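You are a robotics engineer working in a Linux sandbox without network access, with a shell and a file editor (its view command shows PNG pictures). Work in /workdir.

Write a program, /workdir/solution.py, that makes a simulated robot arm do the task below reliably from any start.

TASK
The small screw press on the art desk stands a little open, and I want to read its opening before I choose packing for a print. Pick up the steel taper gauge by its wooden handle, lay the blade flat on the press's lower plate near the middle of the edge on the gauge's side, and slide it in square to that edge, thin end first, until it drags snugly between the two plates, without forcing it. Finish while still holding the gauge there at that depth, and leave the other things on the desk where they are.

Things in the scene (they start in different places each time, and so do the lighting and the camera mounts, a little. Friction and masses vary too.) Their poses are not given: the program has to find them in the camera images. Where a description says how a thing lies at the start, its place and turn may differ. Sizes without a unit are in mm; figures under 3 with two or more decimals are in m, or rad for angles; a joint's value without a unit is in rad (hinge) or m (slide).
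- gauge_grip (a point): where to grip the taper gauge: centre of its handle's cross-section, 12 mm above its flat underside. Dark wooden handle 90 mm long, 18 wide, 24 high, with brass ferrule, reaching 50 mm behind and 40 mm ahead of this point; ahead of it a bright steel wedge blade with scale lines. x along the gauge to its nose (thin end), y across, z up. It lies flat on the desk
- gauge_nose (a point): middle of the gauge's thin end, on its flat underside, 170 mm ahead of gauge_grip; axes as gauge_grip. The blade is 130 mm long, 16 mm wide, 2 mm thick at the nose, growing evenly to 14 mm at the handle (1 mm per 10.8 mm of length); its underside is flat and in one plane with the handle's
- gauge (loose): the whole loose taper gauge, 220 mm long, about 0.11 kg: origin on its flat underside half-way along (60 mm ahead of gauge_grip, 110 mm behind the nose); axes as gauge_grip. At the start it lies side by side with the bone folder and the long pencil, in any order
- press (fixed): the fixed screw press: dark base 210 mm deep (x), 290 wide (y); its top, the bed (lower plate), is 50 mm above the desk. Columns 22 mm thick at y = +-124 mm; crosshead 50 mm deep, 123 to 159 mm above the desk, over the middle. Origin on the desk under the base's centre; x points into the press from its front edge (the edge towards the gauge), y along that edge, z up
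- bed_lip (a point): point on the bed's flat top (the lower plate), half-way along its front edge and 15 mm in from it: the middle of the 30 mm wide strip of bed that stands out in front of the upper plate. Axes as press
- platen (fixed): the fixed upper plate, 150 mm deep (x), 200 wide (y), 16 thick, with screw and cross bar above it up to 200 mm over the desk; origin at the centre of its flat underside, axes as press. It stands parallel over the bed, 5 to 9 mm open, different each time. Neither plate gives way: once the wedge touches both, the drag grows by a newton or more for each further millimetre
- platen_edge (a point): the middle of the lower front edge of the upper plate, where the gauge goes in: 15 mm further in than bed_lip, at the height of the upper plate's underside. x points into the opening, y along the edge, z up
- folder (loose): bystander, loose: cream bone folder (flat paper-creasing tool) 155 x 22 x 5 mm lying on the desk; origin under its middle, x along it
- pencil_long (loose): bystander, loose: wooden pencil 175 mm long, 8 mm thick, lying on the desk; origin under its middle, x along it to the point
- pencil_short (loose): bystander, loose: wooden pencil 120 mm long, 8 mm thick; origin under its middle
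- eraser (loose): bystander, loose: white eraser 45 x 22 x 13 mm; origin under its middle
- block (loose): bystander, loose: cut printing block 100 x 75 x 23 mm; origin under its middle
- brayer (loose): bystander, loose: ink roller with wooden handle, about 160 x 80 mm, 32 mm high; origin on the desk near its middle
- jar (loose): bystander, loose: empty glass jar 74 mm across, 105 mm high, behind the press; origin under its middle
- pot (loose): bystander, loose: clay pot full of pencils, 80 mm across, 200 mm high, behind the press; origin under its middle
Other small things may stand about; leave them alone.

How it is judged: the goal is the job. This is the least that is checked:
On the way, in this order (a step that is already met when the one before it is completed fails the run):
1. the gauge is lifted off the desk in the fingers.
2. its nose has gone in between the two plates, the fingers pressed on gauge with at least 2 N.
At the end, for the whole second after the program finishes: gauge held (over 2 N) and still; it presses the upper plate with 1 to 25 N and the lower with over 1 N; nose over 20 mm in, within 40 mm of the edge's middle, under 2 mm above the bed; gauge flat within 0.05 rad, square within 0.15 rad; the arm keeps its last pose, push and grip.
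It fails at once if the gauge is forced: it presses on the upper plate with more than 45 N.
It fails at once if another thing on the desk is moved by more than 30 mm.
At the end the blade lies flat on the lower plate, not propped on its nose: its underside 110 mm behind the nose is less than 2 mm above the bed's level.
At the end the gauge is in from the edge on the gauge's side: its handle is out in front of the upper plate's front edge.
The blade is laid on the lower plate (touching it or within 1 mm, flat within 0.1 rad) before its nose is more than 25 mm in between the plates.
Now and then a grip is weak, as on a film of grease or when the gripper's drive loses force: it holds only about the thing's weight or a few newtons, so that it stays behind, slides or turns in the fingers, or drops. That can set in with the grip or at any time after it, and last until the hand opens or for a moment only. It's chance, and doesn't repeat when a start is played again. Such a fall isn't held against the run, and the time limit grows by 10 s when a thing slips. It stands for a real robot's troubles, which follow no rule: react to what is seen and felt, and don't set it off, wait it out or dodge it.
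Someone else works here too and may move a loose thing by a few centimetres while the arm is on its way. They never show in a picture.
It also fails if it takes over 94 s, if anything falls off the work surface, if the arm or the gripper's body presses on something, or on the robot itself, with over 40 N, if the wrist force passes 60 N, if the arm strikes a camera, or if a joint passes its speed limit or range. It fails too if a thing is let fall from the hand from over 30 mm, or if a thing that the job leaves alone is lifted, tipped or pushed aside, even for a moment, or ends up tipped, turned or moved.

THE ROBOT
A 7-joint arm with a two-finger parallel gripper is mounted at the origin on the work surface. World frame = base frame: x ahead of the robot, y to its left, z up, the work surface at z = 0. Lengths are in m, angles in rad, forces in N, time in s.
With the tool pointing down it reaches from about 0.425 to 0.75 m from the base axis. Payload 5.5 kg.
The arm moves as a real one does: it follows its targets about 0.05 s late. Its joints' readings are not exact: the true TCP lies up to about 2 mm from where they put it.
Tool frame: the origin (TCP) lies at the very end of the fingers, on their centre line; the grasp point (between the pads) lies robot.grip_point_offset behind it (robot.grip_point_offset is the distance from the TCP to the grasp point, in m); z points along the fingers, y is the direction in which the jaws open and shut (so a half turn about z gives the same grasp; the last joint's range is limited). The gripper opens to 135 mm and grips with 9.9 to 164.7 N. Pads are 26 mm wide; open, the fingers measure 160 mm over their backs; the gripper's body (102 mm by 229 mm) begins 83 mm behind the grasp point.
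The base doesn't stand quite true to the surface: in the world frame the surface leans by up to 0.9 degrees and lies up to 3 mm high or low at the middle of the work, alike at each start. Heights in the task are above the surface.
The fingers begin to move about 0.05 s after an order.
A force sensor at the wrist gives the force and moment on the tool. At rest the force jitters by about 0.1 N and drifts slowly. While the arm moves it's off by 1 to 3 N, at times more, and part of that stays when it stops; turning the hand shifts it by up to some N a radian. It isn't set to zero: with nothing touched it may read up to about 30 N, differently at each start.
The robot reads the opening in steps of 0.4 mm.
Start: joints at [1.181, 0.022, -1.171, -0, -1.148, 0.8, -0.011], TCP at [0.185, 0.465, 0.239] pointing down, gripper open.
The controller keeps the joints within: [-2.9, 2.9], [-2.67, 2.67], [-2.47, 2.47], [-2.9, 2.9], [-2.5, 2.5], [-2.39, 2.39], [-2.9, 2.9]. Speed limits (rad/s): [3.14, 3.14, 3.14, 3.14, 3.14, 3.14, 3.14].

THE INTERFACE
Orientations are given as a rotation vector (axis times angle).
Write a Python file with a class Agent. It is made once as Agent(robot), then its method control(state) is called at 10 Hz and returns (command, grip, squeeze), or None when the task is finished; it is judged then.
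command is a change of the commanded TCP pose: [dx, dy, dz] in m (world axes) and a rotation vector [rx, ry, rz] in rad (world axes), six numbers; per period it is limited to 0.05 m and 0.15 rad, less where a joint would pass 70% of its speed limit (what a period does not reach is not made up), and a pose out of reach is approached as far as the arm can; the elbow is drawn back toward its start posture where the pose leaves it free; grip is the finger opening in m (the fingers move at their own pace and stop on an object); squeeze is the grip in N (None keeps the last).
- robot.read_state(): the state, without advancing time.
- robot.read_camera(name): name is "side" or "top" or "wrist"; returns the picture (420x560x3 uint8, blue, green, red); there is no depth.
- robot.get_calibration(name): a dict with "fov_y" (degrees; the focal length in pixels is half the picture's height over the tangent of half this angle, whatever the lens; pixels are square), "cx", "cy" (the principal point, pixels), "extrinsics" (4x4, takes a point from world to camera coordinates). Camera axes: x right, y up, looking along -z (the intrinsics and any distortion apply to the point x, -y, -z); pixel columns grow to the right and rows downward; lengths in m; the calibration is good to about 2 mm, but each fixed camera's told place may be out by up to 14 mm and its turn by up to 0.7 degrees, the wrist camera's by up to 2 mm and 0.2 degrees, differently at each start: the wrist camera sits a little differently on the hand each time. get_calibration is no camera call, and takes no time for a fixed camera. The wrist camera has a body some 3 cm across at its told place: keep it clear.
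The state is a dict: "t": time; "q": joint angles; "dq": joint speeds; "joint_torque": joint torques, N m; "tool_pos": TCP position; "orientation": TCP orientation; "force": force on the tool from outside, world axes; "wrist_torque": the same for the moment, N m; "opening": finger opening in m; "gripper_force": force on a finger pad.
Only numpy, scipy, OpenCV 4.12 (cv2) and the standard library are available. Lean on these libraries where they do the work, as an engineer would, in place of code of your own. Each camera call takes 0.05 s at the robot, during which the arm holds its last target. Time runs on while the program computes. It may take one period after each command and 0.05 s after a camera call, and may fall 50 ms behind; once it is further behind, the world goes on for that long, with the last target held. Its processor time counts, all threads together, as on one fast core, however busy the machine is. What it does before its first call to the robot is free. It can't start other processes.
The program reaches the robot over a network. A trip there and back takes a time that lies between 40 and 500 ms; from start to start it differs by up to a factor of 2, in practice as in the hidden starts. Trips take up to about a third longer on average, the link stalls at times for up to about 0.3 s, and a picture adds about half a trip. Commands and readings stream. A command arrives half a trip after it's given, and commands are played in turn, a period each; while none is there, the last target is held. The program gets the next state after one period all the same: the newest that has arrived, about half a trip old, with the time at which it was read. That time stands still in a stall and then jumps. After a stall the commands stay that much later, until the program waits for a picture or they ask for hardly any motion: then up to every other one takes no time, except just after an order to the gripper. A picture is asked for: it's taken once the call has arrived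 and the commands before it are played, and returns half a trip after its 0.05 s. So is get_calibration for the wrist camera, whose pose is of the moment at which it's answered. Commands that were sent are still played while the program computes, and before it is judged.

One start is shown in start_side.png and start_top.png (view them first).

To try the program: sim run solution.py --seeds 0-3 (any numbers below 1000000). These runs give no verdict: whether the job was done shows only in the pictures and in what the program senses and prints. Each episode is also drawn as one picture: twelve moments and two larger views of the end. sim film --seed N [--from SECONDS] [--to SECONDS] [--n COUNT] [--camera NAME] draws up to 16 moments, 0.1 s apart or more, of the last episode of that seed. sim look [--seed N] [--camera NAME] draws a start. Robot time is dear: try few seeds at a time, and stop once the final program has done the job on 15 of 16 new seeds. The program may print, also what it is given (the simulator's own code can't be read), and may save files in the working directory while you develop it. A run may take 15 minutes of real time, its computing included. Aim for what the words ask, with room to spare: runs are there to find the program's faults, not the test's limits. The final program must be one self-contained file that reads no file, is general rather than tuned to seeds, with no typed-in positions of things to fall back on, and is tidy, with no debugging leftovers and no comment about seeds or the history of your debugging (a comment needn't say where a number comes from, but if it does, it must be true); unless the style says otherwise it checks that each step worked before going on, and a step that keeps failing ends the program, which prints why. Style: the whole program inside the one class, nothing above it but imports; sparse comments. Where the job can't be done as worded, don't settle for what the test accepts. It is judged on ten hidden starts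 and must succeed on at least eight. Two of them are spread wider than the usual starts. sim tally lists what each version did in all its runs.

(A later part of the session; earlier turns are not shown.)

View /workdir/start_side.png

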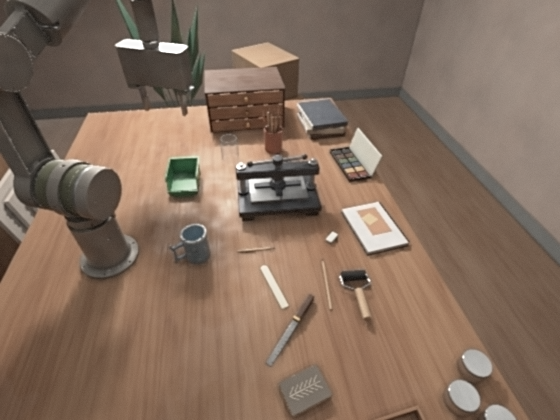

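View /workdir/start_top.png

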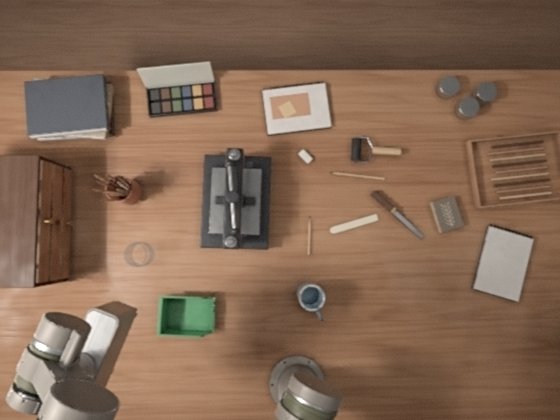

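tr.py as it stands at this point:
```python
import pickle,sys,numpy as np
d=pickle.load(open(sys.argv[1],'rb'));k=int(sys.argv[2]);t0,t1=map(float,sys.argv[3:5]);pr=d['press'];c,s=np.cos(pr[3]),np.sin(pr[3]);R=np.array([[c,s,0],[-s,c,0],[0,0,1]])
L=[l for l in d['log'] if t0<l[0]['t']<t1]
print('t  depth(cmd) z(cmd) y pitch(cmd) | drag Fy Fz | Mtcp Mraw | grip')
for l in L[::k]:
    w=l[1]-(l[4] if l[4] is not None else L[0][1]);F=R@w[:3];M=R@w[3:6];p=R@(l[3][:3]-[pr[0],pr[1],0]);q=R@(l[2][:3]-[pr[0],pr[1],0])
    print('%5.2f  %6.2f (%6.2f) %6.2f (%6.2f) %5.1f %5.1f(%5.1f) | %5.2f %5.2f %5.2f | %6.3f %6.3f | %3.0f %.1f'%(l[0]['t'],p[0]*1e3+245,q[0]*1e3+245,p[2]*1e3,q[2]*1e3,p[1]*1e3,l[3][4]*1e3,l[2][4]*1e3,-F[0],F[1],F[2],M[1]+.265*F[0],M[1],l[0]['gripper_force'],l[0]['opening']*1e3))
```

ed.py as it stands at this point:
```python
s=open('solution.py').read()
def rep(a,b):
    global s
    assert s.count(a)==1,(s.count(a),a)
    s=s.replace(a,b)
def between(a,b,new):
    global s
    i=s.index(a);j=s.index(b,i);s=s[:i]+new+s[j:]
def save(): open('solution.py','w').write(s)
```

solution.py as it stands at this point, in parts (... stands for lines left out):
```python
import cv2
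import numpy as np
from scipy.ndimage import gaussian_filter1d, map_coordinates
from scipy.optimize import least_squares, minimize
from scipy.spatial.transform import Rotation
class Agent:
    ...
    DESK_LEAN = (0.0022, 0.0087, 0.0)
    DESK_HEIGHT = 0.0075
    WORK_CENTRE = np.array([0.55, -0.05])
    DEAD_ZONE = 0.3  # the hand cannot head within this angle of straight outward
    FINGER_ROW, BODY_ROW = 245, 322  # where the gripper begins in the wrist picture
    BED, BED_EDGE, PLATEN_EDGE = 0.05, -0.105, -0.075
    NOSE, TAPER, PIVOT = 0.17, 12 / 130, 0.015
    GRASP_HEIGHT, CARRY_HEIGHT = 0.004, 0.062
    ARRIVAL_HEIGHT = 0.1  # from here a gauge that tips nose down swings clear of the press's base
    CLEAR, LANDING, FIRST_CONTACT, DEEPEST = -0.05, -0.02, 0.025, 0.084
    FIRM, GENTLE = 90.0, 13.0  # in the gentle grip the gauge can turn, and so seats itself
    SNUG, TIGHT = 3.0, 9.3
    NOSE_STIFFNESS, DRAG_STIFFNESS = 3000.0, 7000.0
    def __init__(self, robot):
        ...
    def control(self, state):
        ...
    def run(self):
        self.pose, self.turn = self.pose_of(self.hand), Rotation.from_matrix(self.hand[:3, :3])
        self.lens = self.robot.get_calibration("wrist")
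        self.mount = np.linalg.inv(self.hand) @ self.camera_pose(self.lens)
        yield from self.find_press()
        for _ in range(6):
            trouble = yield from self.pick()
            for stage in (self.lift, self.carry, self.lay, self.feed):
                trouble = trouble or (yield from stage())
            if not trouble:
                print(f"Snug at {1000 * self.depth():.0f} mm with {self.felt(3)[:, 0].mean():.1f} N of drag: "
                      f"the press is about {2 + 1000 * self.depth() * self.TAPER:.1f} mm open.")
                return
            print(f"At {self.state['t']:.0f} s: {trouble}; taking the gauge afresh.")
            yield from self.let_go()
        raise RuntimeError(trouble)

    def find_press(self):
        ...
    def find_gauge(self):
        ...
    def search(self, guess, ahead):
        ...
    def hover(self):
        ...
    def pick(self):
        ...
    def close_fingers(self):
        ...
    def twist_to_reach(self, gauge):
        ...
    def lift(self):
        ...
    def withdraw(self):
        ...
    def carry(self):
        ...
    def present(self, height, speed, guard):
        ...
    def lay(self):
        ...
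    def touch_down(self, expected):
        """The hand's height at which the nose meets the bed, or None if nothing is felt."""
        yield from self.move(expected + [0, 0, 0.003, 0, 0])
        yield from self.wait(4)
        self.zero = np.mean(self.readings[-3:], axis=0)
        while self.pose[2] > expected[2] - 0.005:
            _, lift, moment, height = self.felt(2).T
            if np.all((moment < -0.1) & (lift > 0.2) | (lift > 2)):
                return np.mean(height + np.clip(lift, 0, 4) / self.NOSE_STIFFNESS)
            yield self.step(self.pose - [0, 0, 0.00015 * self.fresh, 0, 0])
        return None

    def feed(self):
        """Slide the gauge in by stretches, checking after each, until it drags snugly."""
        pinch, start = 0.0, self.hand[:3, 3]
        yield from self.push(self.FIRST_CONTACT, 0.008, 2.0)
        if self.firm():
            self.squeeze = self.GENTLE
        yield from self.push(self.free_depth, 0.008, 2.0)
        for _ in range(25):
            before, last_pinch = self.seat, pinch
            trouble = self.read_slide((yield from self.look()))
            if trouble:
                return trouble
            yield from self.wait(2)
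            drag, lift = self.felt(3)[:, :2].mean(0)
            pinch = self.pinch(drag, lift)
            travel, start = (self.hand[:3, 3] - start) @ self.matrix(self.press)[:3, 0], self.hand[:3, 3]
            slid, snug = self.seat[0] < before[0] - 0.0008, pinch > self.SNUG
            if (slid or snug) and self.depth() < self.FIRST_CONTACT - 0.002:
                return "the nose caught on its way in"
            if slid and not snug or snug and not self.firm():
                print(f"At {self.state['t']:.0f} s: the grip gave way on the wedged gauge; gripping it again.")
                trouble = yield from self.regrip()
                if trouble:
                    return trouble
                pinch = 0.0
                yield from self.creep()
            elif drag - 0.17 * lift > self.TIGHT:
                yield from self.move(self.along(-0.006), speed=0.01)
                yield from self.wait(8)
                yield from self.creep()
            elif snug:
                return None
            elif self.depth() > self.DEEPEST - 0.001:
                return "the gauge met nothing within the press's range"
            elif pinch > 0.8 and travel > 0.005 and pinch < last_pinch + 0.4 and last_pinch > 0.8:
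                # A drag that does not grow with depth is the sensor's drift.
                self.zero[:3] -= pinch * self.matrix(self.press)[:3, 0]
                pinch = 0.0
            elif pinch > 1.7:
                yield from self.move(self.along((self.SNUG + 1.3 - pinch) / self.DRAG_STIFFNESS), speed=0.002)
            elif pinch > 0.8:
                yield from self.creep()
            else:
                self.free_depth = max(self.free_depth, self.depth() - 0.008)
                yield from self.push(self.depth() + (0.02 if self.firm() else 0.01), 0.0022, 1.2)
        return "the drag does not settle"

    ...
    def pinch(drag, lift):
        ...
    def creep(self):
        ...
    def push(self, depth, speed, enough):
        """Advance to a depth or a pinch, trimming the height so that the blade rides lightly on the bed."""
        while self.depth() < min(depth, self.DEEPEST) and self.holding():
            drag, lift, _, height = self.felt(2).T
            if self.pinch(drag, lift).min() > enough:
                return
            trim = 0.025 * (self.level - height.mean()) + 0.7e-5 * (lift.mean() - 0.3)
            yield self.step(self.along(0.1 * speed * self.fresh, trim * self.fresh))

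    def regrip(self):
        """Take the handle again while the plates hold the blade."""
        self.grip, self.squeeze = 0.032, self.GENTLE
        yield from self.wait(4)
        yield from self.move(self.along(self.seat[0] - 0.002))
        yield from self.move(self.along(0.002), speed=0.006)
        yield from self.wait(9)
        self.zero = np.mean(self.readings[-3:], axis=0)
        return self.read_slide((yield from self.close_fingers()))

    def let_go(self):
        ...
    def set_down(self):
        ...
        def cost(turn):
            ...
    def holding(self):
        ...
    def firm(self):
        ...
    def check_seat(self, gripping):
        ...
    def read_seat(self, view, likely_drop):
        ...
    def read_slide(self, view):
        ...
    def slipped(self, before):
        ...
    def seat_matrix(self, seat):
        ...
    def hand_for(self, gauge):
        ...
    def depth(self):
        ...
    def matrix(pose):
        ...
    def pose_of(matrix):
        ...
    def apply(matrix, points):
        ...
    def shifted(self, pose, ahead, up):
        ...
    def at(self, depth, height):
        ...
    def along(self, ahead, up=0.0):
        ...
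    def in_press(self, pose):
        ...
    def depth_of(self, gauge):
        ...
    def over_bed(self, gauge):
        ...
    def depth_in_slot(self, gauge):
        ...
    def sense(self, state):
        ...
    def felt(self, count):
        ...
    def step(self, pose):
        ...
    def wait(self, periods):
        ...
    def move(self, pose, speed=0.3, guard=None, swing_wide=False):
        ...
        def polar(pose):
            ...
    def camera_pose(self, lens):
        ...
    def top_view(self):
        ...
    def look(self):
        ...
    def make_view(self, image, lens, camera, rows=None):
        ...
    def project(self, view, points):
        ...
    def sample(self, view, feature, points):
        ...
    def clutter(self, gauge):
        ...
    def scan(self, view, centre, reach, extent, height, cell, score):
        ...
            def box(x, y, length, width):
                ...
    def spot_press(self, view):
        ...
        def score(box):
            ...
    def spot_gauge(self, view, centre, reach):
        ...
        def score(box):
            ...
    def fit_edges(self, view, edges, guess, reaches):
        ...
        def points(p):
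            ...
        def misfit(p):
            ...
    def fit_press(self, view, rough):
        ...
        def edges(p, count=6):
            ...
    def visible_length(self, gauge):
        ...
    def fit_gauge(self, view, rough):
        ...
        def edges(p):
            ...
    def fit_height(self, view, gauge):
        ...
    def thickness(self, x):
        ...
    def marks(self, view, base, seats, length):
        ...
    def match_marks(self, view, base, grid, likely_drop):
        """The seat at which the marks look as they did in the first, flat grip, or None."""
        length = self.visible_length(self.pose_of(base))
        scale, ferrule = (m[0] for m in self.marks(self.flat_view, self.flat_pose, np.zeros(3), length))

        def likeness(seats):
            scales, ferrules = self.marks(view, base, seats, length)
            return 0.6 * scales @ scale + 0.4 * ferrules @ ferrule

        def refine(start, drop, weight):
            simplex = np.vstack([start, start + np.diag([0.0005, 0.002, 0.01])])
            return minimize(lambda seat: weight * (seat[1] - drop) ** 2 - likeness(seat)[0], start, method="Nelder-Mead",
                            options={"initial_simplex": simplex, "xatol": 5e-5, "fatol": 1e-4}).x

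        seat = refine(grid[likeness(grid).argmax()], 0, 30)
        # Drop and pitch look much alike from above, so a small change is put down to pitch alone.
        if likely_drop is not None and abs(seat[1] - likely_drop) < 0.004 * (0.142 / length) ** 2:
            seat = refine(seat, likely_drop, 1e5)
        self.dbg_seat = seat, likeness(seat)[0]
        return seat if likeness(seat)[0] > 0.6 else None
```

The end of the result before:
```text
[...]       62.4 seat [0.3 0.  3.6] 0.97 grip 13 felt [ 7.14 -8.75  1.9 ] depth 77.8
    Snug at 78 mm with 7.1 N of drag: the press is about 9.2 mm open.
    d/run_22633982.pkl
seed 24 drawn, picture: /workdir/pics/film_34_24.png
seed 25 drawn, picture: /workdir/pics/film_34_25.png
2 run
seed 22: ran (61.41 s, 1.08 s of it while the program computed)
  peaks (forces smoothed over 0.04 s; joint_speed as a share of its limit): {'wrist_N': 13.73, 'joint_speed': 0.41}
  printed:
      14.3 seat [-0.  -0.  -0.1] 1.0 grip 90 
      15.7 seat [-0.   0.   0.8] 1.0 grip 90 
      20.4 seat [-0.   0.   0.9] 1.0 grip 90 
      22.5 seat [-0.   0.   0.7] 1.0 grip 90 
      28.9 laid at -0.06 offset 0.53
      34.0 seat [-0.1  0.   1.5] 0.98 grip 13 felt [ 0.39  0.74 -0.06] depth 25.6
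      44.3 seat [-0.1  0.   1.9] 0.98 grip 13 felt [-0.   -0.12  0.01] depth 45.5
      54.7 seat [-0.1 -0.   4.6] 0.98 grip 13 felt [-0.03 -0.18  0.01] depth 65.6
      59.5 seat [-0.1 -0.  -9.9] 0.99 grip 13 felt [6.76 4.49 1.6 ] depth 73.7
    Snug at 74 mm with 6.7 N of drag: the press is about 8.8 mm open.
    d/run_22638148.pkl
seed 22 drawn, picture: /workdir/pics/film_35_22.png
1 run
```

```bash
cd /workdir; python3 tr.py d/run_22634239.pkl 2 55 69; python3 tr.py d/run_22633982.pkl 3 52 65;
```

```text
t  depth(cmd) z(cmd) y pitch(cmd) | drag Fy Fz | Mtcp Mraw | grip
55.05   66.10 ( 65.35)  54.20 ( 53.94)  -0.5  -0.1( -0.6) |  0.16  0.01  1.16 | -0.100 -0.059 |  13 18.1
55.27   66.10 ( 65.79)  54.20 ( 53.96)  -0.5  -0.1( -0.6) |  0.10  0.10  1.22 | -0.086 -0.059 |  13 18.1
55.34   66.10 ( 66.23)  54.21 ( 53.97)  -0.5  -0.1( -0.6) |  0.20  0.00  0.84 | -0.104 -0.050 |  13 18.1
55.67   66.11 ( 66.67)  54.64 ( 53.97)  -1.0  -0.1( -0.6) |  0.12 -0.04  0.39 | -0.025  0.007 |  13 18.1
55.87   66.23 ( 67.11)  54.64 ( 53.95)  -0.2  -0.1( -0.6) |  0.18  0.15  0.33 | -0.039  0.009 |  13 18.1
56.05   66.89 ( 67.55)  54.64 ( 53.93)  -0.2  -0.0( -0.6) |  0.29  0.08  0.21 | -0.076  0.001 |  13 18.1
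56.21   66.93 ( 67.99)  54.64 ( 53.91)  -0.2   0.6( -0.6) |  0.10  0.29  0.16 | -0.025  0.001 |  13 18.1
56.47   67.02 ( 68.43)  54.66 ( 53.89)  -0.2   1.5( -0.6) |  0.20  0.01  0.22 | -0.046  0.006 |  13 18.1
56.60   67.28 ( 68.87)  54.66 ( 53.87)  -0.2   1.5( -0.6) |  0.23 -0.10  0.05 | -0.061  0.001 |  13 18.1
56.86   67.82 ( 69.31)  54.66 ( 53.85)  -0.2   1.5( -0.6) | -0.02 -0.16 -0.10 |  0.004 -0.002 |  13 18.1
57.07   68.27 ( 69.75)  54.65 ( 53.83)  -0.2   1.5( -0.6) | -0.09 -0.24 -0.13 |  0.025  0.000 |  13 18.1
57.26   68.69 ( 70.19)  54.65 ( 53.80)  -0.1   1.5( -0.6) | -0.17 -0.29  0.04 |  0.045 -0.001 |  13 18.1
57.42   69.06 ( 70.63)  54.65 ( 53.78)  -0.1   1.5( -0.6) | -0.33 -0.43 -0.14 |  0.083 -0.004 |  13 18.1
57.67   69.60 ( 71.07)  54.65 ( 53.76)  -0.1   1.5( -0.6) |  0.11 -0.27  0.11 | -0.028  0.001 |  13 18.1
57.87   70.02 ( 71.51)  54.65 ( 53.74)  -0.1   1.5( -0.6) | -0.09 -0.30 -0.14 |  0.036  0.011 |  13 18.1
57.97   70.23 ( 71.73)  54.65 ( 53.73)  -0.1   1.5( -0.6) |  0.11 -0.40 -0.08 |  0.001  0.029 |  13 18.1
58.14   70.61 ( 72.17)  54.65 ( 53.70)  -0.1   1.5( -0.6) | -0.01 -0.51 -0.20 |  0.061  0.059 |  13 18.1
58.47   71.18 ( 72.61)  54.64 ( 53.67)  -0.0   1.5( -0.6) |  0.27 -0.24 -0.53 |  0.042  0.114 |  13 18.1
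58.65   71.58 ( 73.05)  54.64 ( 53.65)  -0.0   1.5( -0.6) |  0.30 -0.25 -0.44 |  0.074  0.153 |  13 18.1
58.86   72.01 ( 73.49)  54.64 ( 53.61)   0.0   1.5( -0.6) |  0.28 -0.20 -1.00 |  0.119  0.194 |  13 18.1
59.07   72.41 ( 73.93)  54.64 ( 53.58)   0.0   1.6( -0.6) |  0.33 -0.40 -1.20 |  0.157  0.246 |  13 18.1
59.27   72.69 ( 74.37)  54.63 ( 53.54)   0.0   1.6( -0.6) |  0.28 -0.38 -1.11 |  0.198  0.274 |  13 18.1
59.43   72.79 ( 74.81)  54.63 ( 53.50)   0.0   1.6( -0.6) |  0.38 -0.57 -1.18 |  0.178  0.278 |  13 18.1
59.67   73.57 ( 75.25)  54.63 ( 53.46)   0.1   1.6( -0.6) |  2.01 -0.43 -2.41 |  0.149  0.682 |  13 18.1
59.81   74.12 ( 75.47)  54.60 ( 53.43)   0.1   1.0( -0.6) |  4.06 -0.32 -4.37 |  0.093  1.170 |  13 18.1
60.02   75.11 ( 75.47)  54.56 ( 53.43)   0.2   0.8( -0.6) |  9.29  0.14 -7.67 |  0.061  2.522 |  13 18.1
61.08   75.11 ( 75.31)  54.56 ( 53.43)   0.2   0.8( -0.6) |  9.25  0.14 -7.55 |  0.078  2.530 |  13 18.1
61.31   75.11 ( 74.18)  54.56 ( 53.43)   0.2   0.8( -0.6) |  9.30  0.02 -7.56 |  0.055  2.520 |  13 18.1
61.50   75.11 ( 72.47)  54.56 ( 53.43)   0.2   0.8( -0.6) |  9.37  0.13 -7.61 |  0.043  2.526 |  13 18.1
61.68   75.11 ( 70.77)  54.57 ( 53.43)   0.2   0.8( -0.6) |  9.36  0.08 -7.67 |  0.044  2.524 |  13 18.1
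61.88   75.10 ( 69.64)  54.56 ( 53.43)   0.2   0.8( -0.6) |  9.32 -0.04 -7.63 |  0.061  2.530 |  13 18.1
62.11   75.11 ( 69.47)  54.56 ( 53.43)   0.2   0.8( -0.6) |  9.44 -0.25 -7.75 |  0.017  2.519 |  13 18.1
62.28   75.04 ( 69.47)  54.57 ( 53.43)   0.1   0.3( -0.6) | -0.24 -1.46 -8.51 |  0.242  0.178 |  13 18.1
62.50   73.13 ( 69.47)  54.58 ( 53.43)   0.0  -1.5( -0.6) | -0.16 -0.13 -2.08 |  0.201  0.160 |  13 18.1
62.71   71.32 ( 69.47)  54.60 ( 53.43)  -0.8  -1.6( -0.6) | -0.43  0.15 -0.84 |  0.206  0.093 |  13 18.1
62.88   70.97 ( 69.57)  54.60 ( 53.41)  -0.8  -1.6( -0.6) | -0.63  0.09 -0.80 |  0.236  0.068 |  13 18.1
63.04   70.91 ( 69.77)  54.27 ( 53.39)  -0.4  -1.5( -0.6) | -0.65 -0.21  0.95 |  0.118 -0.053 |  13 18.1
63.27   70.89 ( 69.97)  54.17 ( 53.42)  -0.3  -1.5( -0.6) | -0.69 -0.72  2.67 |  0.014 -0.170 |  13 18.1
63.42   70.88 ( 70.17)  54.15 ( 53.46)  -0.3  -1.5( -0.6) | -0.55 -0.86  2.90 | -0.035 -0.180 |  13 18.1
63.65   69.89 ( 70.37)  54.13 ( 53.52)  -0.3   0.3( -0.6) | -1.25 -0.38  3.56 | -0.083 -0.413 |  13 18.1
63.90   69.78 ( 70.57)  54.13 ( 53.57)  -0.3   0.5( -0.6) | -1.15 -0.20  3.71 | -0.112 -0.416 |  13 18.1
64.10   69.73 ( 70.77)  54.13 ( 53.62)  -0.3   0.6( -0.6) | -1.31 -0.35  3.43 | -0.076 -0.422 |  13 18.1
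64.26   69.73 ( 70.97)  54.13 ( 53.68)  -0.3   0.6( -0.6) | -1.14 -0.25  3.31 | -0.113 -0.414 |  13 18.1
64.51   69.69 ( 71.17)  53.60 ( 53.76)  -0.1   0.7( -0.6) |  0.50 -0.95  4.10 | -0.180 -0.047 |  13 18.1
64.58   69.69 ( 71.27)  53.59 ( 53.80)  -0.1   0.7( -0.6) |  0.67 -0.09  4.12 | -0.212 -0.033 |  13 18.1
64.86   70.53 ( 71.47)  53.61 ( 53.90)  -0.1   1.3( -0.6) |  1.46 -0.33  5.60 | -0.176  0.212 |  13 18.1
65.03   70.68 ( 71.67)  53.62 ( 54.01)  -0.0   1.7( -0.6) |  3.13 -0.14  5.91 | -0.245  0.586 |  13 18.1
65.17   70.84 ( 71.87)  53.62 ( 54.12)  -0.0   1.7( -0.6) |  3.75 -0.23  6.23 | -0.269  0.724 |  13 18.1
65.45   71.01 ( 72.07)  53.62 ( 54.24)  -0.0   1.8( -0.6) |  4.74  0.36  6.74 | -0.318  0.938 |  13 18.1
65.66   71.16 ( 72.07)  53.62 ( 54.24)  -0.0   1.8( -0.6) |  5.28 -0.13  7.12 | -0.295  1.105 |  13 18.1
66.72   71.49 ( 72.07)  53.63 ( 54.24)  -0.0   1.8( -0.6) |  6.77 -0.13  7.80 | -0.328  1.466 |  13 18.1
t  depth(cmd) z(cmd) y pitch(cmd) | drag Fy Fz | Mtcp Mraw | grip
52.07   57.81 ( 58.94)  54.72 ( 53.85)  -0.6   3.3(  1.2) | -0.18  0.19 -0.24 |  0.048 -0.001 |  13 18.1
52.38   59.30 ( 59.60)  54.69 ( 53.84)  -0.6   1.8(  1.2) |  0.05  0.12 -0.05 | -0.019 -0.005 |  13 18.1
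52.63   59.85 ( 60.26)  54.69 ( 53.83)  -0.6   1.9(  1.2) |  0.01 -0.02 -0.19 |  0.001  0.004 |  13 18.1
52.96   60.49 ( 60.92)  54.35 ( 53.83)  -0.6   1.9(  1.2) | -0.12  0.07  0.32 |  0.007 -0.026 |  13 18.1
53.26   61.12 ( 61.58)  54.35 ( 53.86)  -0.6   1.9(  1.2) | -0.32  0.11  0.45 |  0.056 -0.028 |  13 18.1
53.43   61.44 ( 62.02)  54.35 ( 53.88)  -0.6   1.9(  1.2) | -0.36 -0.12  0.60 |  0.078 -0.017 |  13 18.1
53.88   62.49 ( 62.68)  54.35 ( 53.91)  -0.6   1.9(  1.2) | -0.26 -0.20  0.42 |  0.038 -0.032 |  13 18.1
54.18   62.97 ( 63.34)  54.35 ( 53.94)  -0.6   1.9(  1.2) |  0.07 -0.25  0.66 | -0.042 -0.025 |  13 18.1
54.48   63.60 ( 64.00)  53.92 ( 54.03)  -0.4   1.9(  1.2) |  0.33 -0.19  2.98 | -0.189 -0.103 |  13 18.1
54.76   64.21 ( 64.66)  53.92 ( 54.14)  -0.4   1.9(  1.2) |  0.58 -0.31  3.10 | -0.252 -0.098 |  13 18.1
55.06   64.85 ( 65.32)  53.92 ( 54.26)  -0.4   1.9(  1.2) |  0.31 -0.40  2.95 | -0.175 -0.092 |  13 18.1
55.33   65.93 ( 65.32)  53.86 ( 54.26)   0.1   2.0(  1.2) | -0.52 -0.56  3.20 | -0.068 -0.204 |  13 18.1
56.12   65.93 ( 65.54)  54.12 ( 54.29)  -0.2   2.0(  1.2) | -0.57 -0.33  0.44 |  0.152  0.002 |  13 18.1
56.50   65.93 ( 66.20)  54.42 ( 54.31)  -0.5   2.0(  1.2) | -0.39 -0.10 -0.06 |  0.115  0.011 |  13 18.1
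56.79   66.23 ( 66.86)  54.49 ( 54.32)  -0.6   2.0(  1.2) | -0.47 -0.02 -0.04 |  0.132  0.007 |  13 18.1
57.12   66.36 ( 67.52)  54.54 ( 54.33)   0.1   3.3(  1.2) | -0.08  0.04 -0.29 |  0.047  0.027 |  13 18.1
57.40   66.88 ( 68.18)  54.54 ( 54.33)   0.1   3.4(  1.2) | -0.54  0.19 -0.13 |  0.148  0.006 |  13 18.1
57.69   67.50 ( 68.84)  54.53 ( 54.33)   0.1   3.4(  1.2) | -0.59 -0.00  0.00 |  0.176  0.019 |  13 18.1
58.02   68.21 ( 69.50)  54.54 ( 54.33)   0.2   3.4(  1.2) | -0.62  0.36 -0.24 |  0.172  0.008 |  13 18.1
58.32   68.86 ( 70.16)  54.53 ( 54.34)   0.2   3.5(  1.2) | -0.34  0.07  0.08 |  0.095  0.005 |  13 18.1
58.61   69.49 ( 70.82)  54.96 ( 54.32)  -0.3   3.5(  1.2) | -0.06 -0.13 -0.57 |  0.132  0.116 |  13 18.1
58.92   70.17 ( 71.48)  54.95 ( 54.28)  -0.2   3.5(  1.2) |  0.20 -0.35 -0.73 |  0.119  0.171 |  13 18.1
59.23   70.83 ( 72.14)  54.95 ( 54.24)  -0.2   3.5(  1.2) |  0.11 -0.04 -1.12 |  0.208  0.237 |  13 18.1
59.49   71.41 ( 72.80)  54.94 ( 54.18)  -0.2   3.5(  1.2) |  0.27 -0.07 -1.51 |  0.210  0.281 |  13 18.1
59.78   72.05 ( 73.46)  54.94 ( 54.12)  -0.2   3.5(  1.2) |  0.44 -0.41 -1.88 |  0.197  0.313 |  13 18.1
60.10   73.58 ( 74.12)  54.91 ( 54.06)  -0.1   2.0(  1.2) |  0.59 -0.09 -1.81 |  0.159  0.317 |  13 18.1
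60.41   74.25 ( 74.78)  54.91 ( 54.00)  -0.1   2.0(  1.2) |  0.42  0.10 -1.83 |  0.181  0.293 |  13 18.1
60.70   74.90 ( 75.44)  54.91 ( 53.94)  -0.6   2.0(  1.2) |  0.25  0.24 -1.76 |  0.183  0.250 |  13 18.1
61.00   75.55 ( 76.10)  54.91 ( 53.87)  -0.8   2.0(  1.2) |  0.41  0.02 -2.01 |  0.215  0.324 |  13 18.1
61.30   76.13 ( 76.76)  54.90 ( 53.79)  -0.7   2.0(  1.2) |  1.41  0.07 -3.25 |  0.222  0.597 |  13 18.1
61.61   76.72 ( 77.20)  54.88 ( 53.73)  -0.7   2.0(  1.2) |  3.70 -0.15 -5.32 |  0.071  1.052 |  13 18.1
62.49   77.43 ( 77.20)  54.88 ( 53.73)  -0.9   2.1(  1.2) |  7.00  0.86 -8.68 |  0.044  1.898 |  13 18.1
```

```bash
cd /workdir; python3 - <<'E'
from ed import *
rep('''            yield self.step(self.along(0.1 * speed * self.fresh, trim * self.fresh))''','''            ahead = 0.1 * speed * (0.5 if lift.mean() < -1 else 1)  # the upper plate is touched: nearly there
            yield self.step(self.along(ahead * self.fresh, trim * self.fresh))''')
rep("            elif drag - 0.17 * lift > self.TIGHT:\n","            elif drag - 0.17 * lift > self.TIGHT or snug and not -0.001 < self.hand[2, 3] - self.level < 0.002:\n                # Too tight, or held off level: draw it back a little and try again.\n")
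rep('''        self.zero = np.mean(self.readings[-3:], axis=0)
        return self.read_slide''','''        self.zero, self.level = np.mean(self.readings[-3:], axis=0), self.hand[2, 3]
        return self.read_slide''')
between('                print(f"Snug at','                return\n','''                depth, (drag, lift) = self.depth_of(self.gauge), self.felt(3)[:, :2].mean(0)
                print(f"Snug {1000 * depth:.0f} mm in (drag {drag:.1f} N, lift {lift:.1f} N): "
                      f"the press is about {1000 * self.thickness(self.NOSE - depth):.1f} mm open.")
''')
rep("        self.dbg_seat = seat, likeness(seat)[0]\n","")
save()
E
cat solution.py; awk 'length>120{print FILENAME": "FNR": "length}' solution.py
```

```text
import cv2
import numpy as np
from scipy.ndimage import gaussian_filter1d, map_coordinates
from scipy.optimize import least_squares, minimize
from scipy.spatial.transform import Rotation


class Agent:
    """Slides the taper gauge into the press until it drags.

    A pose is (x, y, z, yaw, pitch) in the desk's frame, pitch positive nose down. The gauge's
    origin is on its underside, below the grip point. Its seat is (slide, drop, pitch) in the
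    fingers, and its depth is how far its nose is past the upper plate's edge.
    """

    # The desk as the arm's base sees it, measured by touch.
    DESK_LEAN = (0.0022, 0.0087, 0.0)
    DESK_HEIGHT = 0.0075

    WORK_CENTRE = np.array([0.55, -0.05])
    DEAD_ZONE = 0.3  # the hand cannot head within this angle of straight outward
    FINGER_ROW, BODY_ROW = 245, 322  # where the gripper begins in the wrist picture

    BED, BED_EDGE, PLATEN_EDGE = 0.05, -0.105, -0.075
    NOSE, TAPER, PIVOT = 0.17, 12 / 130, 0.015
    GRASP_HEIGHT, CARRY_HEIGHT = 0.004, 0.062
    ARRIVAL_HEIGHT = 0.1  # from here a gauge that tips nose down swings clear of the press's base
    CLEAR, LANDING, FIRST_CONTACT, DEEPEST = -0.05, -0.02, 0.025, 0.084
    FIRM, GENTLE = 90.0, 13.0  # in the gentle grip the gauge can turn, and so seats itself
    SNUG, TIGHT = 3.0, 9.3
    NOSE_STIFFNESS, DRAG_STIFFNESS = 3000.0, 7000.0

    def __init__(self, robot):
        cv2.setNumThreads(1)
        self.robot = robot
        self.desk = Rotation.from_rotvec(self.DESK_LEAN)
        self.grip, self.squeeze = 0.135, self.FIRM
        self.state = self.flat_view = None
        self.seat = np.zeros(3)
        self.readings, self.surveys, self.height_errors = [], [], []
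        self.free_depth = self.FIRST_CONTACT
        self.script = self.run()

    def control(self, state):
        self.sense(state)
        try:
            command = next(self.script, None)
        except RuntimeError as reason:
            print(f"Giving up: {reason}")
            return None
        return None if command is None else (command, self.grip, self.squeeze)

    # The job

    def run(self):
        self.pose, self.turn = self.pose_of(self.hand), Rotation.from_matrix(self.hand[:3, :3])
        self.lens = self.robot.get_calibration("wrist")
        self.mount = np.linalg.inv(self.hand) @ self.camera_pose(self.lens)
        yield from self.find_press()
        for _ in range(6):
            trouble = yield from self.pick()
            for stage in (self.lift, self.carry, self.lay, self.feed):
                trouble = trouble or (yield from stage())
            if not trouble:
                depth, (drag, lift) = self.depth_of(self.gauge), self.felt(3)[:, :2].mean(0)
                print(f"Snug {1000 * depth:.0f} mm in (drag {drag:.1f} N, lift {lift:.1f} N): "
                      f"the press is about {1000 * self.thickness(self.NOSE - depth):.1f} mm open.")
                return
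            print(f"At {self.state['t']:.0f} s: {trouble}; taking the gauge afresh.")
            yield from self.let_go()
        raise RuntimeError(trouble)

    def find_press(self):
        top = self.top_view()
        presses, gauges = self.spot_press(top), self.spot_gauge(top, self.WORK_CENTRE, 0.4)
        if not presses or not gauges:
            raise RuntimeError("the top camera does not show both press and gauge")
        rough, self.gauge = presses[0], gauges[0]
        if (np.linalg.inv(self.matrix(rough)) @ self.matrix(self.gauge))[0, 3] > 0:
            rough[3] += np.pi
        for ahead in (-0.175, -0.15, -0.2):
            yield from self.move(self.shifted(rough, ahead, 0.24))
            view = yield from self.look()
            self.press = self.fit_press(view, rough)
            if self.press is not None:
                self.surveys.append((view, self.gauge))
                return
        raise RuntimeError("the press's edges cannot be made out")

    def find_gauge(self):
        """Look for the gauge where it was last seen, then wherever the top camera suggests."""
        for ahead in (0.04, -0.08):
            if (yield from self.search(self.gauge, ahead)):
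                return
        yield from self.move(np.r_[self.pose[:2], 0.25, self.pose[3], 0])
        yield from self.move(np.array([0.18, 0.46, 0.25, -2.0, 0]))
        for guess in self.spot_gauge(self.top_view(), self.WORK_CENTRE, 0.4)[:2]:
            yield from self.move(np.r_[guess[:2], 0.25, guess[3], 0])
            if (yield from self.search(guess, 0.04)):
                return
        raise RuntimeError("the gauge cannot be found lying on its flat side")

    def search(self, guess, ahead):
        above = self.shifted(guess * [1, 1, 0, 1, 0], ahead, 0.17)
        yield from self.move(above)
        self.grip = 0.135
        view = yield from self.look()
        guesses = self.spot_gauge(view, above[:2], 0.2)
        guesses += [self.shifted(g, 0.21, 0) + [0, 0, 0, np.pi, 0] for g in guesses]
        if self.over_bed(guess):
            guesses.insert(0, guess)
        for guess in guesses:
            if self.over_bed(guess):
                guess = np.r_[guess[:2], self.BED - 0.02, guess[3], -0.15]
            gauge = self.fit_gauge(view, guess)
            if gauge is not None:
                self.gauge = gauge
                self.surveys.append((view, gauge))
                return True
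        return False

    def hover(self):
        """Bring the open fingers just over the handle and measure the gauge from there."""
        for _ in range(3):
            on_press = self.over_bed(self.gauge)
            aim = np.r_[self.gauge[:2], on_press * self.BED + 0.048, self.gauge[3], 0]
            yield from self.move(aim)
            view = yield from self.look()
            gauge = self.fit_gauge(view, self.gauge)
            if gauge is None:
                return False
            if self.flat_view is not None:
                gauge = self.fit_height(view, gauge)
            self.gauge = gauge
            if np.linalg.norm(gauge[:2] - aim[:2]) < 0.012:
                return True
        return False

    def pick(self):
        for _ in range(3):
            yield from self.find_gauge()
            self.grip = 0.05
            if (yield from self.hover()):
                break
        else:
            raise RuntimeError("the gauge cannot be measured from close by")
        grasp = self.shifted(self.gauge, 0, self.GRASP_HEIGHT)
        twist = self.twist_to_reach(self.gauge)
        grasp[3] += twist
        self.grip = 0.034 + 0.03 * abs(twist)
        self.squeeze = self.GENTLE if self.over_bed(self.gauge) else self.FIRM
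        if twist:
            yield from self.move(np.r_[self.pose[:3], grasp[3], 0])
            yield from self.wait(3)
        yield from self.move(grasp, speed=0.06)
        view = yield from self.close_fingers()
        if not self.holding():
            return "the fingers missed the handle"
        if self.flat_view is None:
            flat = self.fit_gauge(view, self.pose * [1, 1, 0, 1, 0])
            if flat is None:
                return "the gauge is not lying between the fingers"
            self.flat_view, self.flat_pose = view, self.matrix(flat)
            self.mounting = np.linalg.inv(self.hand) @ self.matrix(np.r_[flat[:3], self.pose_of(self.hand)[3], 0])
        lay_flat = self.gauge[2] == 0 and self.gauge[4] == 0
        trouble = self.read_seat(view, (self.hand @ self.mounting)[2, 3] if lay_flat else None)
        return trouble or (None if self.firm() else "the grip is weak")

    def close_fingers(self):
        """Grip, opening and gripping again if the force is not reached; gives the picture taken after."""
        opening = self.grip
        for _ in range(3):
            self.grip = opening
            yield from self.wait(4)
            self.grip = 0.0
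            yield from self.wait(4)
            view = yield from self.look()
            if self.firm() or not self.holding():
                break
            print(f"At {self.state['t']:.0f} s: the fingers closed with only {self.state['gripper_force']:.0f} N.")
        return view

    def twist_to_reach(self, gauge):
        """The turn that the closing fingers must give a gauge that points into the dead zone."""
        heading = (gauge[3] - np.arctan2(gauge[1], gauge[0]) + np.pi) % (2 * np.pi) - np.pi
        if abs(heading) >= self.DEAD_ZONE:
            return 0.0
        twists = [t for t in (self.DEAD_ZONE - heading, -self.DEAD_ZONE - heading) if abs(t) < 0.42]
        return min(twists, key=lambda t: sum(self.clutter(gauge + [0, 0, 0, t * u, 0]) for u in (0.5, 1)) + abs(t))

    def lift(self):
        if self.over_bed(self.gauge):
            yield from self.withdraw()
            return (yield from self.check_seat(self.firm))
        before = self.seat
        yield from self.move(self.pose + [0, 0, 0.016, 0, 0])
        trouble = yield from self.check_seat(self.firm)
        return trouble or ("the gauge slipped on lifting" if self.slipped(before) else None)

    def withdraw(self):
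        """Level the gauge on the bed and draw it out, with a grip light enough to let it turn."""
        level = np.r_[self.gauge[:2], self.BED + 0.0005, self.gauge[3], 0]
        yield from self.move(self.hand_for(level), speed=0.04)
        yield from self.move(self.hand_for(self.shifted(level, min(-0.008 - self.depth_of(level), 0), 0)), speed=0.06)
        yield from self.move(self.hand_for(self.at(self.LANDING, self.CARRY_HEIGHT)), speed=0.06)
        self.squeeze = self.FIRM
        yield from self.wait(2)

    def carry(self):
        if not self.over_bed(self.gauge):
            raised = np.r_[self.gauge[:2], self.CARRY_HEIGHT, self.gauge[3], 0]
            yield from self.move(self.hand_for(raised), guard=self.firm)
            return (yield from self.present(self.ARRIVAL_HEIGHT, 0.25, self.firm))
        return None

    def present(self, height, speed, guard):
        """Hold the gauge level and square with its nose over the bed, making up for any small slip."""
        goal = self.at(self.LANDING, height)
        for _ in range(3):
            before = self.seat
            yield from self.move(self.hand_for(goal), speed, guard, swing_wide=True)
            trouble = yield from self.check_seat(self.holding)
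            if trouble:
                return trouble
            arrived = np.linalg.norm(self.gauge[:2] - goal[:2]) < 0.008 and abs(self.depth() - self.LANDING) < 0.008
            if abs(self.seat[0]) > 0.012 or self.seat[1] > 0.008 or abs(self.seat[2]) > 0.25:
                return "the gauge slipped far in the fingers"
            if arrived and not self.slipped(before):
                return None
            if not guard():
                return "the grip is weak"
        return "the gauge keeps turning in the fingers"

    def lay(self):
        """Lower the blade until it touches the bed, and start it sliding at that height."""
        for _ in range(2):
            trouble = yield from self.present(self.BED + 0.003, 0.07, self.holding)
            if trouble:
                return trouble
            start = self.hand_for(self.at(self.LANDING, self.BED))
            self.level = yield from self.touch_down(start)
            if self.level is None:
                # In a weak grip the bed tips the gauge up unfelt; the blade can still be slid in.
                before = self.seat
                trouble = yield from self.check_seat(self.holding)
                if trouble or self.seat[2] > before[2] - 0.008:
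                    return trouble or "the blade did not meet the bed"
                start = self.hand_for(self.at(self.LANDING, self.BED))
                self.level = start[2]
            if abs(self.level - start[2]) < 0.0012:
                break
        # Easing off first frees the joints, which stick while the arm bears on something.
        start[2] = self.level + 0.0012 - np.median(self.height_errors)
        yield from self.move(start)
        yield from self.wait(3)
        for _ in range(20):
            yield self.step(self.along(0.0006, -0.0012 / 20))
        return None

    def touch_down(self, expected):
        """The hand's height at which the nose meets the bed, or None if nothing is felt."""
        yield from self.move(expected + [0, 0, 0.003, 0, 0])
        yield from self.wait(4)
        self.zero = np.mean(self.readings[-3:], axis=0)
        while self.pose[2] > expected[2] - 0.005:
            _, lift, moment, height = self.felt(2).T
            if np.all((moment < -0.1) & (lift > 0.2) | (lift > 2)):
                return np.mean(height + np.clip(lift, 0, 4) / self.NOSE_STIFFNESS)
            yield self.step(self.pose - [0, 0, 0.00015 * self.fresh, 0, 0])
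        return None

    def feed(self):
        """Slide the gauge in by stretches, checking after each, until it drags snugly."""
        pinch, start = 0.0, self.hand[:3, 3]
        yield from self.push(self.FIRST_CONTACT, 0.008, 2.0)
        if self.firm():
            self.squeeze = self.GENTLE
        yield from self.push(self.free_depth, 0.008, 2.0)
        for _ in range(25):
            before, last_pinch = self.seat, pinch
            trouble = self.read_slide((yield from self.look()))
            if trouble:
                return trouble
            yield from self.wait(2)
            drag, lift = self.felt(3)[:, :2].mean(0)
            pinch = self.pinch(drag, lift)
            travel, start = (self.hand[:3, 3] - start) @ self.matrix(self.press)[:3, 0], self.hand[:3, 3]
            slid, snug = self.seat[0] < before[0] - 0.0008, pinch > self.SNUG
            if (slid or snug) and self.depth() < self.FIRST_CONTACT - 0.002:
                return "the nose caught on its way in"
            if slid and not snug or snug and not self.firm():
                print(f"At {self.state['t']:.0f} s: the grip gave way on the wedged gauge; gripping it again.")
                trouble = yield from self.regrip()
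                if trouble:
                    return trouble
                pinch = 0.0
                yield from self.creep()
            elif drag - 0.17 * lift > self.TIGHT or snug and not -0.001 < self.hand[2, 3] - self.level < 0.002:
                # Too tight, or held off level: draw it back a little and try again.
                yield from self.move(self.along(-0.006), speed=0.01)
                yield from self.wait(8)
                yield from self.creep()
            elif snug:
                return None
            elif self.depth() > self.DEEPEST - 0.001:
                return "the gauge met nothing within the press's range"
            elif pinch > 0.8 and travel > 0.005 and pinch < last_pinch + 0.4 and last_pinch > 0.8:
                # A drag that does not grow with depth is the sensor's drift.
                self.zero[:3] -= pinch * self.matrix(self.press)[:3, 0]
                pinch = 0.0
            elif pinch > 1.7:
                yield from self.move(self.along((self.SNUG + 1.3 - pinch) / self.DRAG_STIFFNESS), speed=0.002)
< truncated lines 313-502 >
...p.hypot(pose[0], pose[1]), azimuth, pose[2], heading, pose[4]])

        start, change = polar(self.pose), polar(pose) - polar(self.pose)
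        bulge = 0.0
        if swing_wide and abs(change[3]) > 0.5:
            # The nose must not sweep over the things that stand near the arm's base.
            u = np.linspace(0.2, 0.8, 13)
            nose = abs(start[0] + change[0] * u + self.NOSE * np.exp(1j * (start[3] + change[3] * u)))
            bulge = np.clip(np.max((0.39 - nose) / np.sin(np.pi * u)), 0, 0.15)
        length = np.linalg.norm(change[:3] * [1, start[0], 1]) + 2 * bulge
        angle = max(abs(change[3]), abs(change[3] + change[1]), 2.5 * abs(change[4]))
        periods = int(np.ceil(15 * max(length / speed, 1.6 * np.sqrt(length), angle / 1.3, 0.05)))
        for u in np.arange(1, periods + 1) / periods:
            if guard and not guard():
                return
            u = u * u * (3 - 2 * u)
            radius, azimuth, z, heading, pitch = start + change * u
            radius += bulge * np.sin(np.pi * u)
            yield self.step(np.array([radius * np.cos(azimuth), radius * np.sin(azimuth), z, azimuth + heading, pitch]))

    # Pictures

    def camera_pose(self, lens):
        desk = np.eye(4)
        desk[:3, :3], desk[2, 3] = self.desk.as_matrix(), self.DESK_HEIGHT
        return np.linalg.inv(lens["extrinsics"] @ desk)

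    def top_view(self):
        lens = self.robot.get_calibration("top")
        return self.make_view(self.robot.read_camera("top"), lens, self.camera_pose(lens))

    def look(self):
        yield from self.wait(2)
        image = self.robot.read_camera("wrist")
        self.sense(self.robot.read_state())
        turn = Rotation.from_matrix(self.hand[:3, :3])
        if np.linalg.norm(self.hand[:3, 3] - self.pose[:3]) > 0.012 or (turn * self.turn.inv()).magnitude() > 0.04:
            self.pose, self.turn = self.pose_of(self.hand), turn
        self.height_errors.append(self.hand[2, 3] - self.pose[2])
        return self.make_view(image, self.lens, self.hand @ self.mount, self.BODY_ROW)

    def make_view(self, image, lens, camera, rows=None):
        """Feature maps of a picture, with the matrix that projects desk points into it."""
        focal = image.shape[0] / 2 / np.tan(np.radians(lens["fov_y"]) / 2)
        inner = np.array([[focal, 0, -lens["cx"]], [0, -focal, -lens["cy"]], [0, 0, -1]])
        blue, green, red = cv2.split(cv2.GaussianBlur(image[:rows].astype(np.float32), (0, 0), 0.6))
        total = blue + green + red + 15
        dark = -np.log(total)
        wood_tint = np.percentile((blue / (red + 1))[::4, ::4], 25)
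        streaks = cv2.blur(dark, (7, 1))
        lines = cv2.GaussianBlur(streaks, (1, 0), 0, sigmaY=0.8) - cv2.GaussianBlur(streaks, (1, 0), 0, sigmaY=3)
        shading = cv2.GaussianBlur(dark[:self.FINGER_ROW], (0, 0), 1.5)
        return {"projection": inner @ np.linalg.inv(camera)[:3], "dark": dark, "black": -green,
                "warm": (red - blue) / total, "wood": wood_tint * red - blue, "yellow": green - blue,
                "lines": np.clip(lines, -0.1, 0.1),
                "busy": cv2.Sobel(shading, -1, 1, 0) ** 2 + cv2.Sobel(shading, -1, 0, 1) ** 2}

    def project(self, view, points):
        pixels = self.apply(view["projection"], points)
        return pixels[..., :2] / pixels[..., 2:]

    def sample(self, view, feature, points):
        """A feature's values at points in the desk's frame; nan where they are out of sight."""
        pixels = self.project(view, points)
        return map_coordinates(view[feature], [pixels[..., 1], pixels[..., 0]], order=1, cval=np.nan)

    def clutter(self, gauge):
        """How much the survey pictures show on the desk under and around a gauge at this pose."""
        footprint = np.mgrid[-0.055:0.18:0.003, -0.02:0.021:0.004, 0:1].reshape(3, -1).T
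        points = self.apply(self.matrix(gauge * [1, 1, 0, 1, 0]), footprint)
        busy = np.full(len(points), 0.05)
        for view, lying in self.surveys:
            x, y, _ = self.apply(np.linalg.inv(self.matrix(lying)), points).T
            seen = np.where((abs(x - 0.06) < 0.12) & (abs(y) < 0.021), 0, self.sample(view, "busy", points))
            busy = np.where(np.isnan(seen), busy, seen)
        return 100 * np.minimum(busy, 0.3).mean()

    def scan(self, view, centre, reach, extent, height, cell, score):
        """Places and headings at which a pattern of boxes fits a level plane, as (score, pose), best first."""
        size, margin = round(2 * (reach + extent) / cell), round(extent / cell)
        stack = np.dstack([view["warm"], view["dark"], np.ones_like(view["dark"])])
        peaks = []
        for yaw in np.linspace(0, np.pi, 48, endpoint=False):
            plane = self.matrix([*centre, height, yaw, 0]) @ np.array(
                [[cell, 0, -reach - extent], [0, cell, -reach - extent], [0, 0, 0], [0, 0, 1]])
            flat = cv2.warpPerspective(stack, view["projection"] @ plane, (size, size),
                                       flags=cv2.INTER_LINEAR | cv2.WARP_INVERSE_MAP)
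            means = {}

            def box(x, y, length, width):
                """Mean warmth, darkness and visibility in a box at this offset from each place."""
                if (length, width) not in means:
                    kernel = (round(length / cell) | 1, round(width / cell) | 1)
                    means[length, width] = np.array(cv2.split(cv2.blur(flat, kernel)))
                row, column = margin + round(y / cell), margin + round(x / cell)
                return means[length, width][:, row:row + size - 2 * margin, column:column + size - 2 * margin]

            for turn, values in score(box):
                _, peak, _, (column, row) = cv2.minMaxLoc(values)
                peaks.append((peak, np.r_[(plane @ [column + margin, row + margin, 1])[:2], 0, yaw + turn, 0]))
        distinct = []
        for peak, pose in sorted(peaks, key=lambda p: -p[0]):
            if all(np.linalg.norm(pose[:2] - other[:2]) > 0.04 for _, other in distinct):
                distinct.append((peak, pose))
        return distinct

    def spot_press(self, view):
        """Rough poses of the press: a grey slab with a dark rim, on warm wood."""
        def score(box):
            warm, _, seen = box(0, 0, 0.2, 0.28)
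            around = sum(box(side * 0.125, 0, 0.02, 0.26) + box(0, side * 0.17, 0.18, 0.02) for side in (-1, 1)) / 4
            rim_over_plate = sum(box(side * 0.09, 0, 0.02, 0.26) - box(side * 0.052, 0, 0.03, 0.18)
                                 for side in (-1, 1)) / 2
            yield 0.0, (around[0] - warm + 0.1 * np.clip(rim_over_plate[1], -0.5, 0.5)) * (seen > 0.99)

        return [pose for peak, pose in self.scan(view, self.WORK_CENTRE, 0.48, 0.19, 0.055, 0.005, score) if peak > 0.08]

    def spot_gauge(self, view, centre, reach):
        """Rough poses of the gauge: a grey bar in line with a dark one."""
        def score(box):
            grey, dark = {}, {}
            for x in (-0.085, -0.045, 0.0, 0.045, 0.085):
                mid, left, right = (box(x, y, 0.04, 0.008) for y in (0, -0.018, 0.018))
                seen = left[2] + mid[2] + right[2] > 2.97
                grey[x] = (np.minimum(left[0], right[0]) - mid[0]) * seen
                dark[x] = (mid[1] - (left[1] + right[1]) / 2) * seen
            for sign in (1, -1):
                blade = [grey[sign * x] for x in (0.0, 0.045, 0.085)]
                steel = (np.minimum.reduce(blade) + sum(blade) / 3) / 2
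                handle = sum(0.1 * np.minimum(dark[-sign * x], 0.3) - 0.25 * np.maximum(grey[-sign * x] - 0.06, 0)
                             for x in (0.045, 0.085))
                yield (1 - sign) * np.pi / 2, steel + np.minimum(handle, steel)

        found = self.scan(view, centre, reach, 0.11, 0.012, 0.003, score)[:3]
        return [self.shifted(pose, -0.06, 0) for peak, pose in found if peak > 0.05]

    def fit_edges(self, view, edges, guess, reaches):
        """Fit a model to the picture; gives its parameters and the share of each edge that was found.

        edges(p) gives a pose and its lines: (feature, least step, start, end, way the feature rises).
        """
        def points(p):
            pose, lines = edges(p)
            return self.apply(self.matrix(pose), np.array([np.linspace(line[2], line[3], 16) for line in lines]))

        def misfit(p):
            return ((self.project(view, points(p)) - hits) * normals).sum(-1)

        p = guess = np.array(guess, float)
        for reach in reaches:
            offsets = np.arange(-reach - 0.002, reach + 0.002, 0.0002)
            pose, lines = edges(p)
            hits, normals, found = [], [], []
            for (feature, step, _, _, rise), line in zip(lines, points(p)):
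                rise = self.matrix(pose)[:3, :3] @ rise
                profiles = self.sample(view, feature, line[:, None] + offsets[:, None] * rise)
                slopes = np.nan_to_num(gaussian_filter1d(profiles, 3, order=1), nan=-1)
                hits.append(self.project(view, line + offsets[slopes.argmax(1), None] * rise))
                found.append(slopes.max(1) > step / 20)
                along = np.diff(self.project(view, line[[0, -1]]), axis=0)
                normals.append(along[:, ::-1] * [1, -1] / np.linalg.norm(along))
            found = np.array(found)
            p = least_squares(lambda p: np.r_[misfit(p)[found], p - guess], p, loss="cauchy",
                              f_scale=max(0.5, 150 * reach), max_nfev=12).x
        return p, (found & (abs(misfit(p)) < 2.5)).mean(1)

    def fit_press(self, view, rough):
        """The press's pose from the outlines of its two plates, or None."""
        def edges(p, count=6):
            x, y, yaw, bevel, top = p
            lines = []
            for feature, step, front, half, z in (("warm", 0.04, self.BED_EDGE + bevel, 0.145 - bevel, self.BED),
                                                  ("black", 8, self.PLATEN_EDGE, 0.1, top)):
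                lines.append((feature, step, (front, 0.01 - half, z), (front, half - 0.01, z), (-1, 0, 0)))
                lines += [(feature, step, (front + 0.004, side * half, z), (-0.04, side * half, z), (0, side, 0))
                          for side in (-1, 1)]
            return np.array([x, y, 0, yaw, 0]), lines[:count]

        p, _ = self.fit_edges(view, lambda p: edges(p, 3), [*rough[[0, 1, 3]], 0.002, 0.073], (0.035, 0.012))
        p, found = self.fit_edges(view, edges, p, (0.005, 0.003))
        return edges(p)[0] if found[0] > 0.5 and found.mean() > 0.5 and abs(p[3]) < 0.008 else None

    def visible_length(self, gauge):
        return np.clip(self.NOSE - self.depth_in_slot(gauge) - 0.008, 0.08, 0.142)

    def fit_gauge(self, view, rough):
        """The gauge's pose at the given height and pitch, from its blade's sides and its ferrule, or None."""
        end = self.visible_length(rough)
        lines = [("wood", 8, (0.048, side * 0.008, 0.013), (end, side * 0.008, self.thickness(end)), (0, side, 0))
                 for side in (-1, 1)]
        lines.append(("yellow", 10, (0.032, -0.006, 0.024), (0.032, 0.006, 0.024), (1, 0, 0)))

        def edges(p):
            return np.array([p[0], p[1], rough[2], p[2], rough[4]]), lines

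        p, found = self.fit_edges(view, edges, rough[[0, 1, 3]], (0.012, 0.005, 0.003))
        gauge = edges(p)[0]
        spots = np.array([[(x, y, z) for y in (-0.004, 0, 0.004)] for x, z in ((0.024, 0.024), (0.036, 0.024), (0.056, 0.012))])
        handle, ferrule, blade = self.sample(view, "yellow", self.apply(self.matrix(gauge), spots)).mean(1)
        return gauge if found.min() > 0.5 and ferrule > np.fmax(handle, blade) + 10 else None

    def fit_height(self, view, gauge):
        """The pose of a gauge that may have come to rest on the press or on some other thing."""
        base = self.matrix(gauge)
        grid = np.mgrid[-0.012:0.012:0.0008, -0.026:0.026:0.0015, -0.2:0.21:0.1].reshape(3, -1).T
        seat = self.match_marks(view, base, grid, None)
        if seat is not None:
            gauge = self.pose_of(base @ self.seat_matrix(seat))
        if self.over_bed(gauge):
            # It leans on the bed's edge, no more steeply than the widest opening lets it.
            overhang, depth = self.BED_EDGE - self.in_press(gauge)[0], self.depth_in_slot(gauge)
            play = max(0.009 - self.thickness(self.NOSE - depth), 0) / 0.03 if depth else 1
            gauge[2] = np.clip(gauge[2], max(self.BED - play * overhang, 0.01), self.BED)
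            gauge[4] = np.arctan2(gauge[2] - self.BED, overhang)
        elif gauge[2] < 0.004 and abs(gauge[4]) < 0.03:
            gauge[[2, 4]] = 0
        else:
            gauge[2] = max(gauge[2], 0.001)
        return gauge

    def thickness(self, x):
        return 0.002 + (self.NOSE - x) * self.TAPER

    def marks(self, view, base, seats, length):
        """Profiles of the scale and the ferrule, were the gauge displaced from base by each seat."""
        slide, drop, pitch = np.atleast_2d(seats).T[:, :, None]
        blade, ferrule = np.arange(0.048, length, 0.0005), np.arange(0.02, 0.046, 0.0005)
        for feature, x, z in (("lines", blade, self.thickness(blade)), ("yellow", ferrule, 0.024)):
            z = z - self.PIVOT
            points = np.stack(np.broadcast_arrays(slide + x * np.cos(pitch) + z * np.sin(pitch), 0.003,
                                                  self.PIVOT - drop + z * np.cos(pitch) - x * np.sin(pitch)), -1)
            profiles = np.nan_to_num(self.sample(view, feature, self.apply(base, points)))
            profiles -= profiles.mean(1, keepdims=True)
            yield profiles / (np.linalg.norm(profiles, axis=1, keepdims=True) + 1e-6)

    def match_marks(self, view, base, grid, likely_drop):
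        """The seat at which the marks look as they did in the first, flat grip, or None."""
        length = self.visible_length(self.pose_of(base))
        scale, ferrule = (m[0] for m in self.marks(self.flat_view, self.flat_pose, np.zeros(3), length))

        def likeness(seats):
            scales, ferrules = self.marks(view, base, seats, length)
            return 0.6 * scales @ scale + 0.4 * ferrules @ ferrule

        def refine(start, drop, weight):
            simplex = np.vstack([start, start + np.diag([0.0005, 0.002, 0.01])])
            return minimize(lambda seat: weight * (seat[1] - drop) ** 2 - likeness(seat)[0], start, method="Nelder-Mead",
                            options={"initial_simplex": simplex, "xatol": 5e-5, "fatol": 1e-4}).x

        seat = refine(grid[likeness(grid).argmax()], 0, 30)
        # Drop and pitch look much alike from above, so a small change is put down to pitch alone.
        if likely_drop is not None and abs(seat[1] - likely_drop) < 0.004 * (0.142 / length) ** 2:
            seat = refine(seat, likely_drop, 1e5)
        return seat if likeness(seat)[0] > 0.6 else None
solution.py: 617: 121
solution.py: 699: 128
solution.py: 748: 121
```

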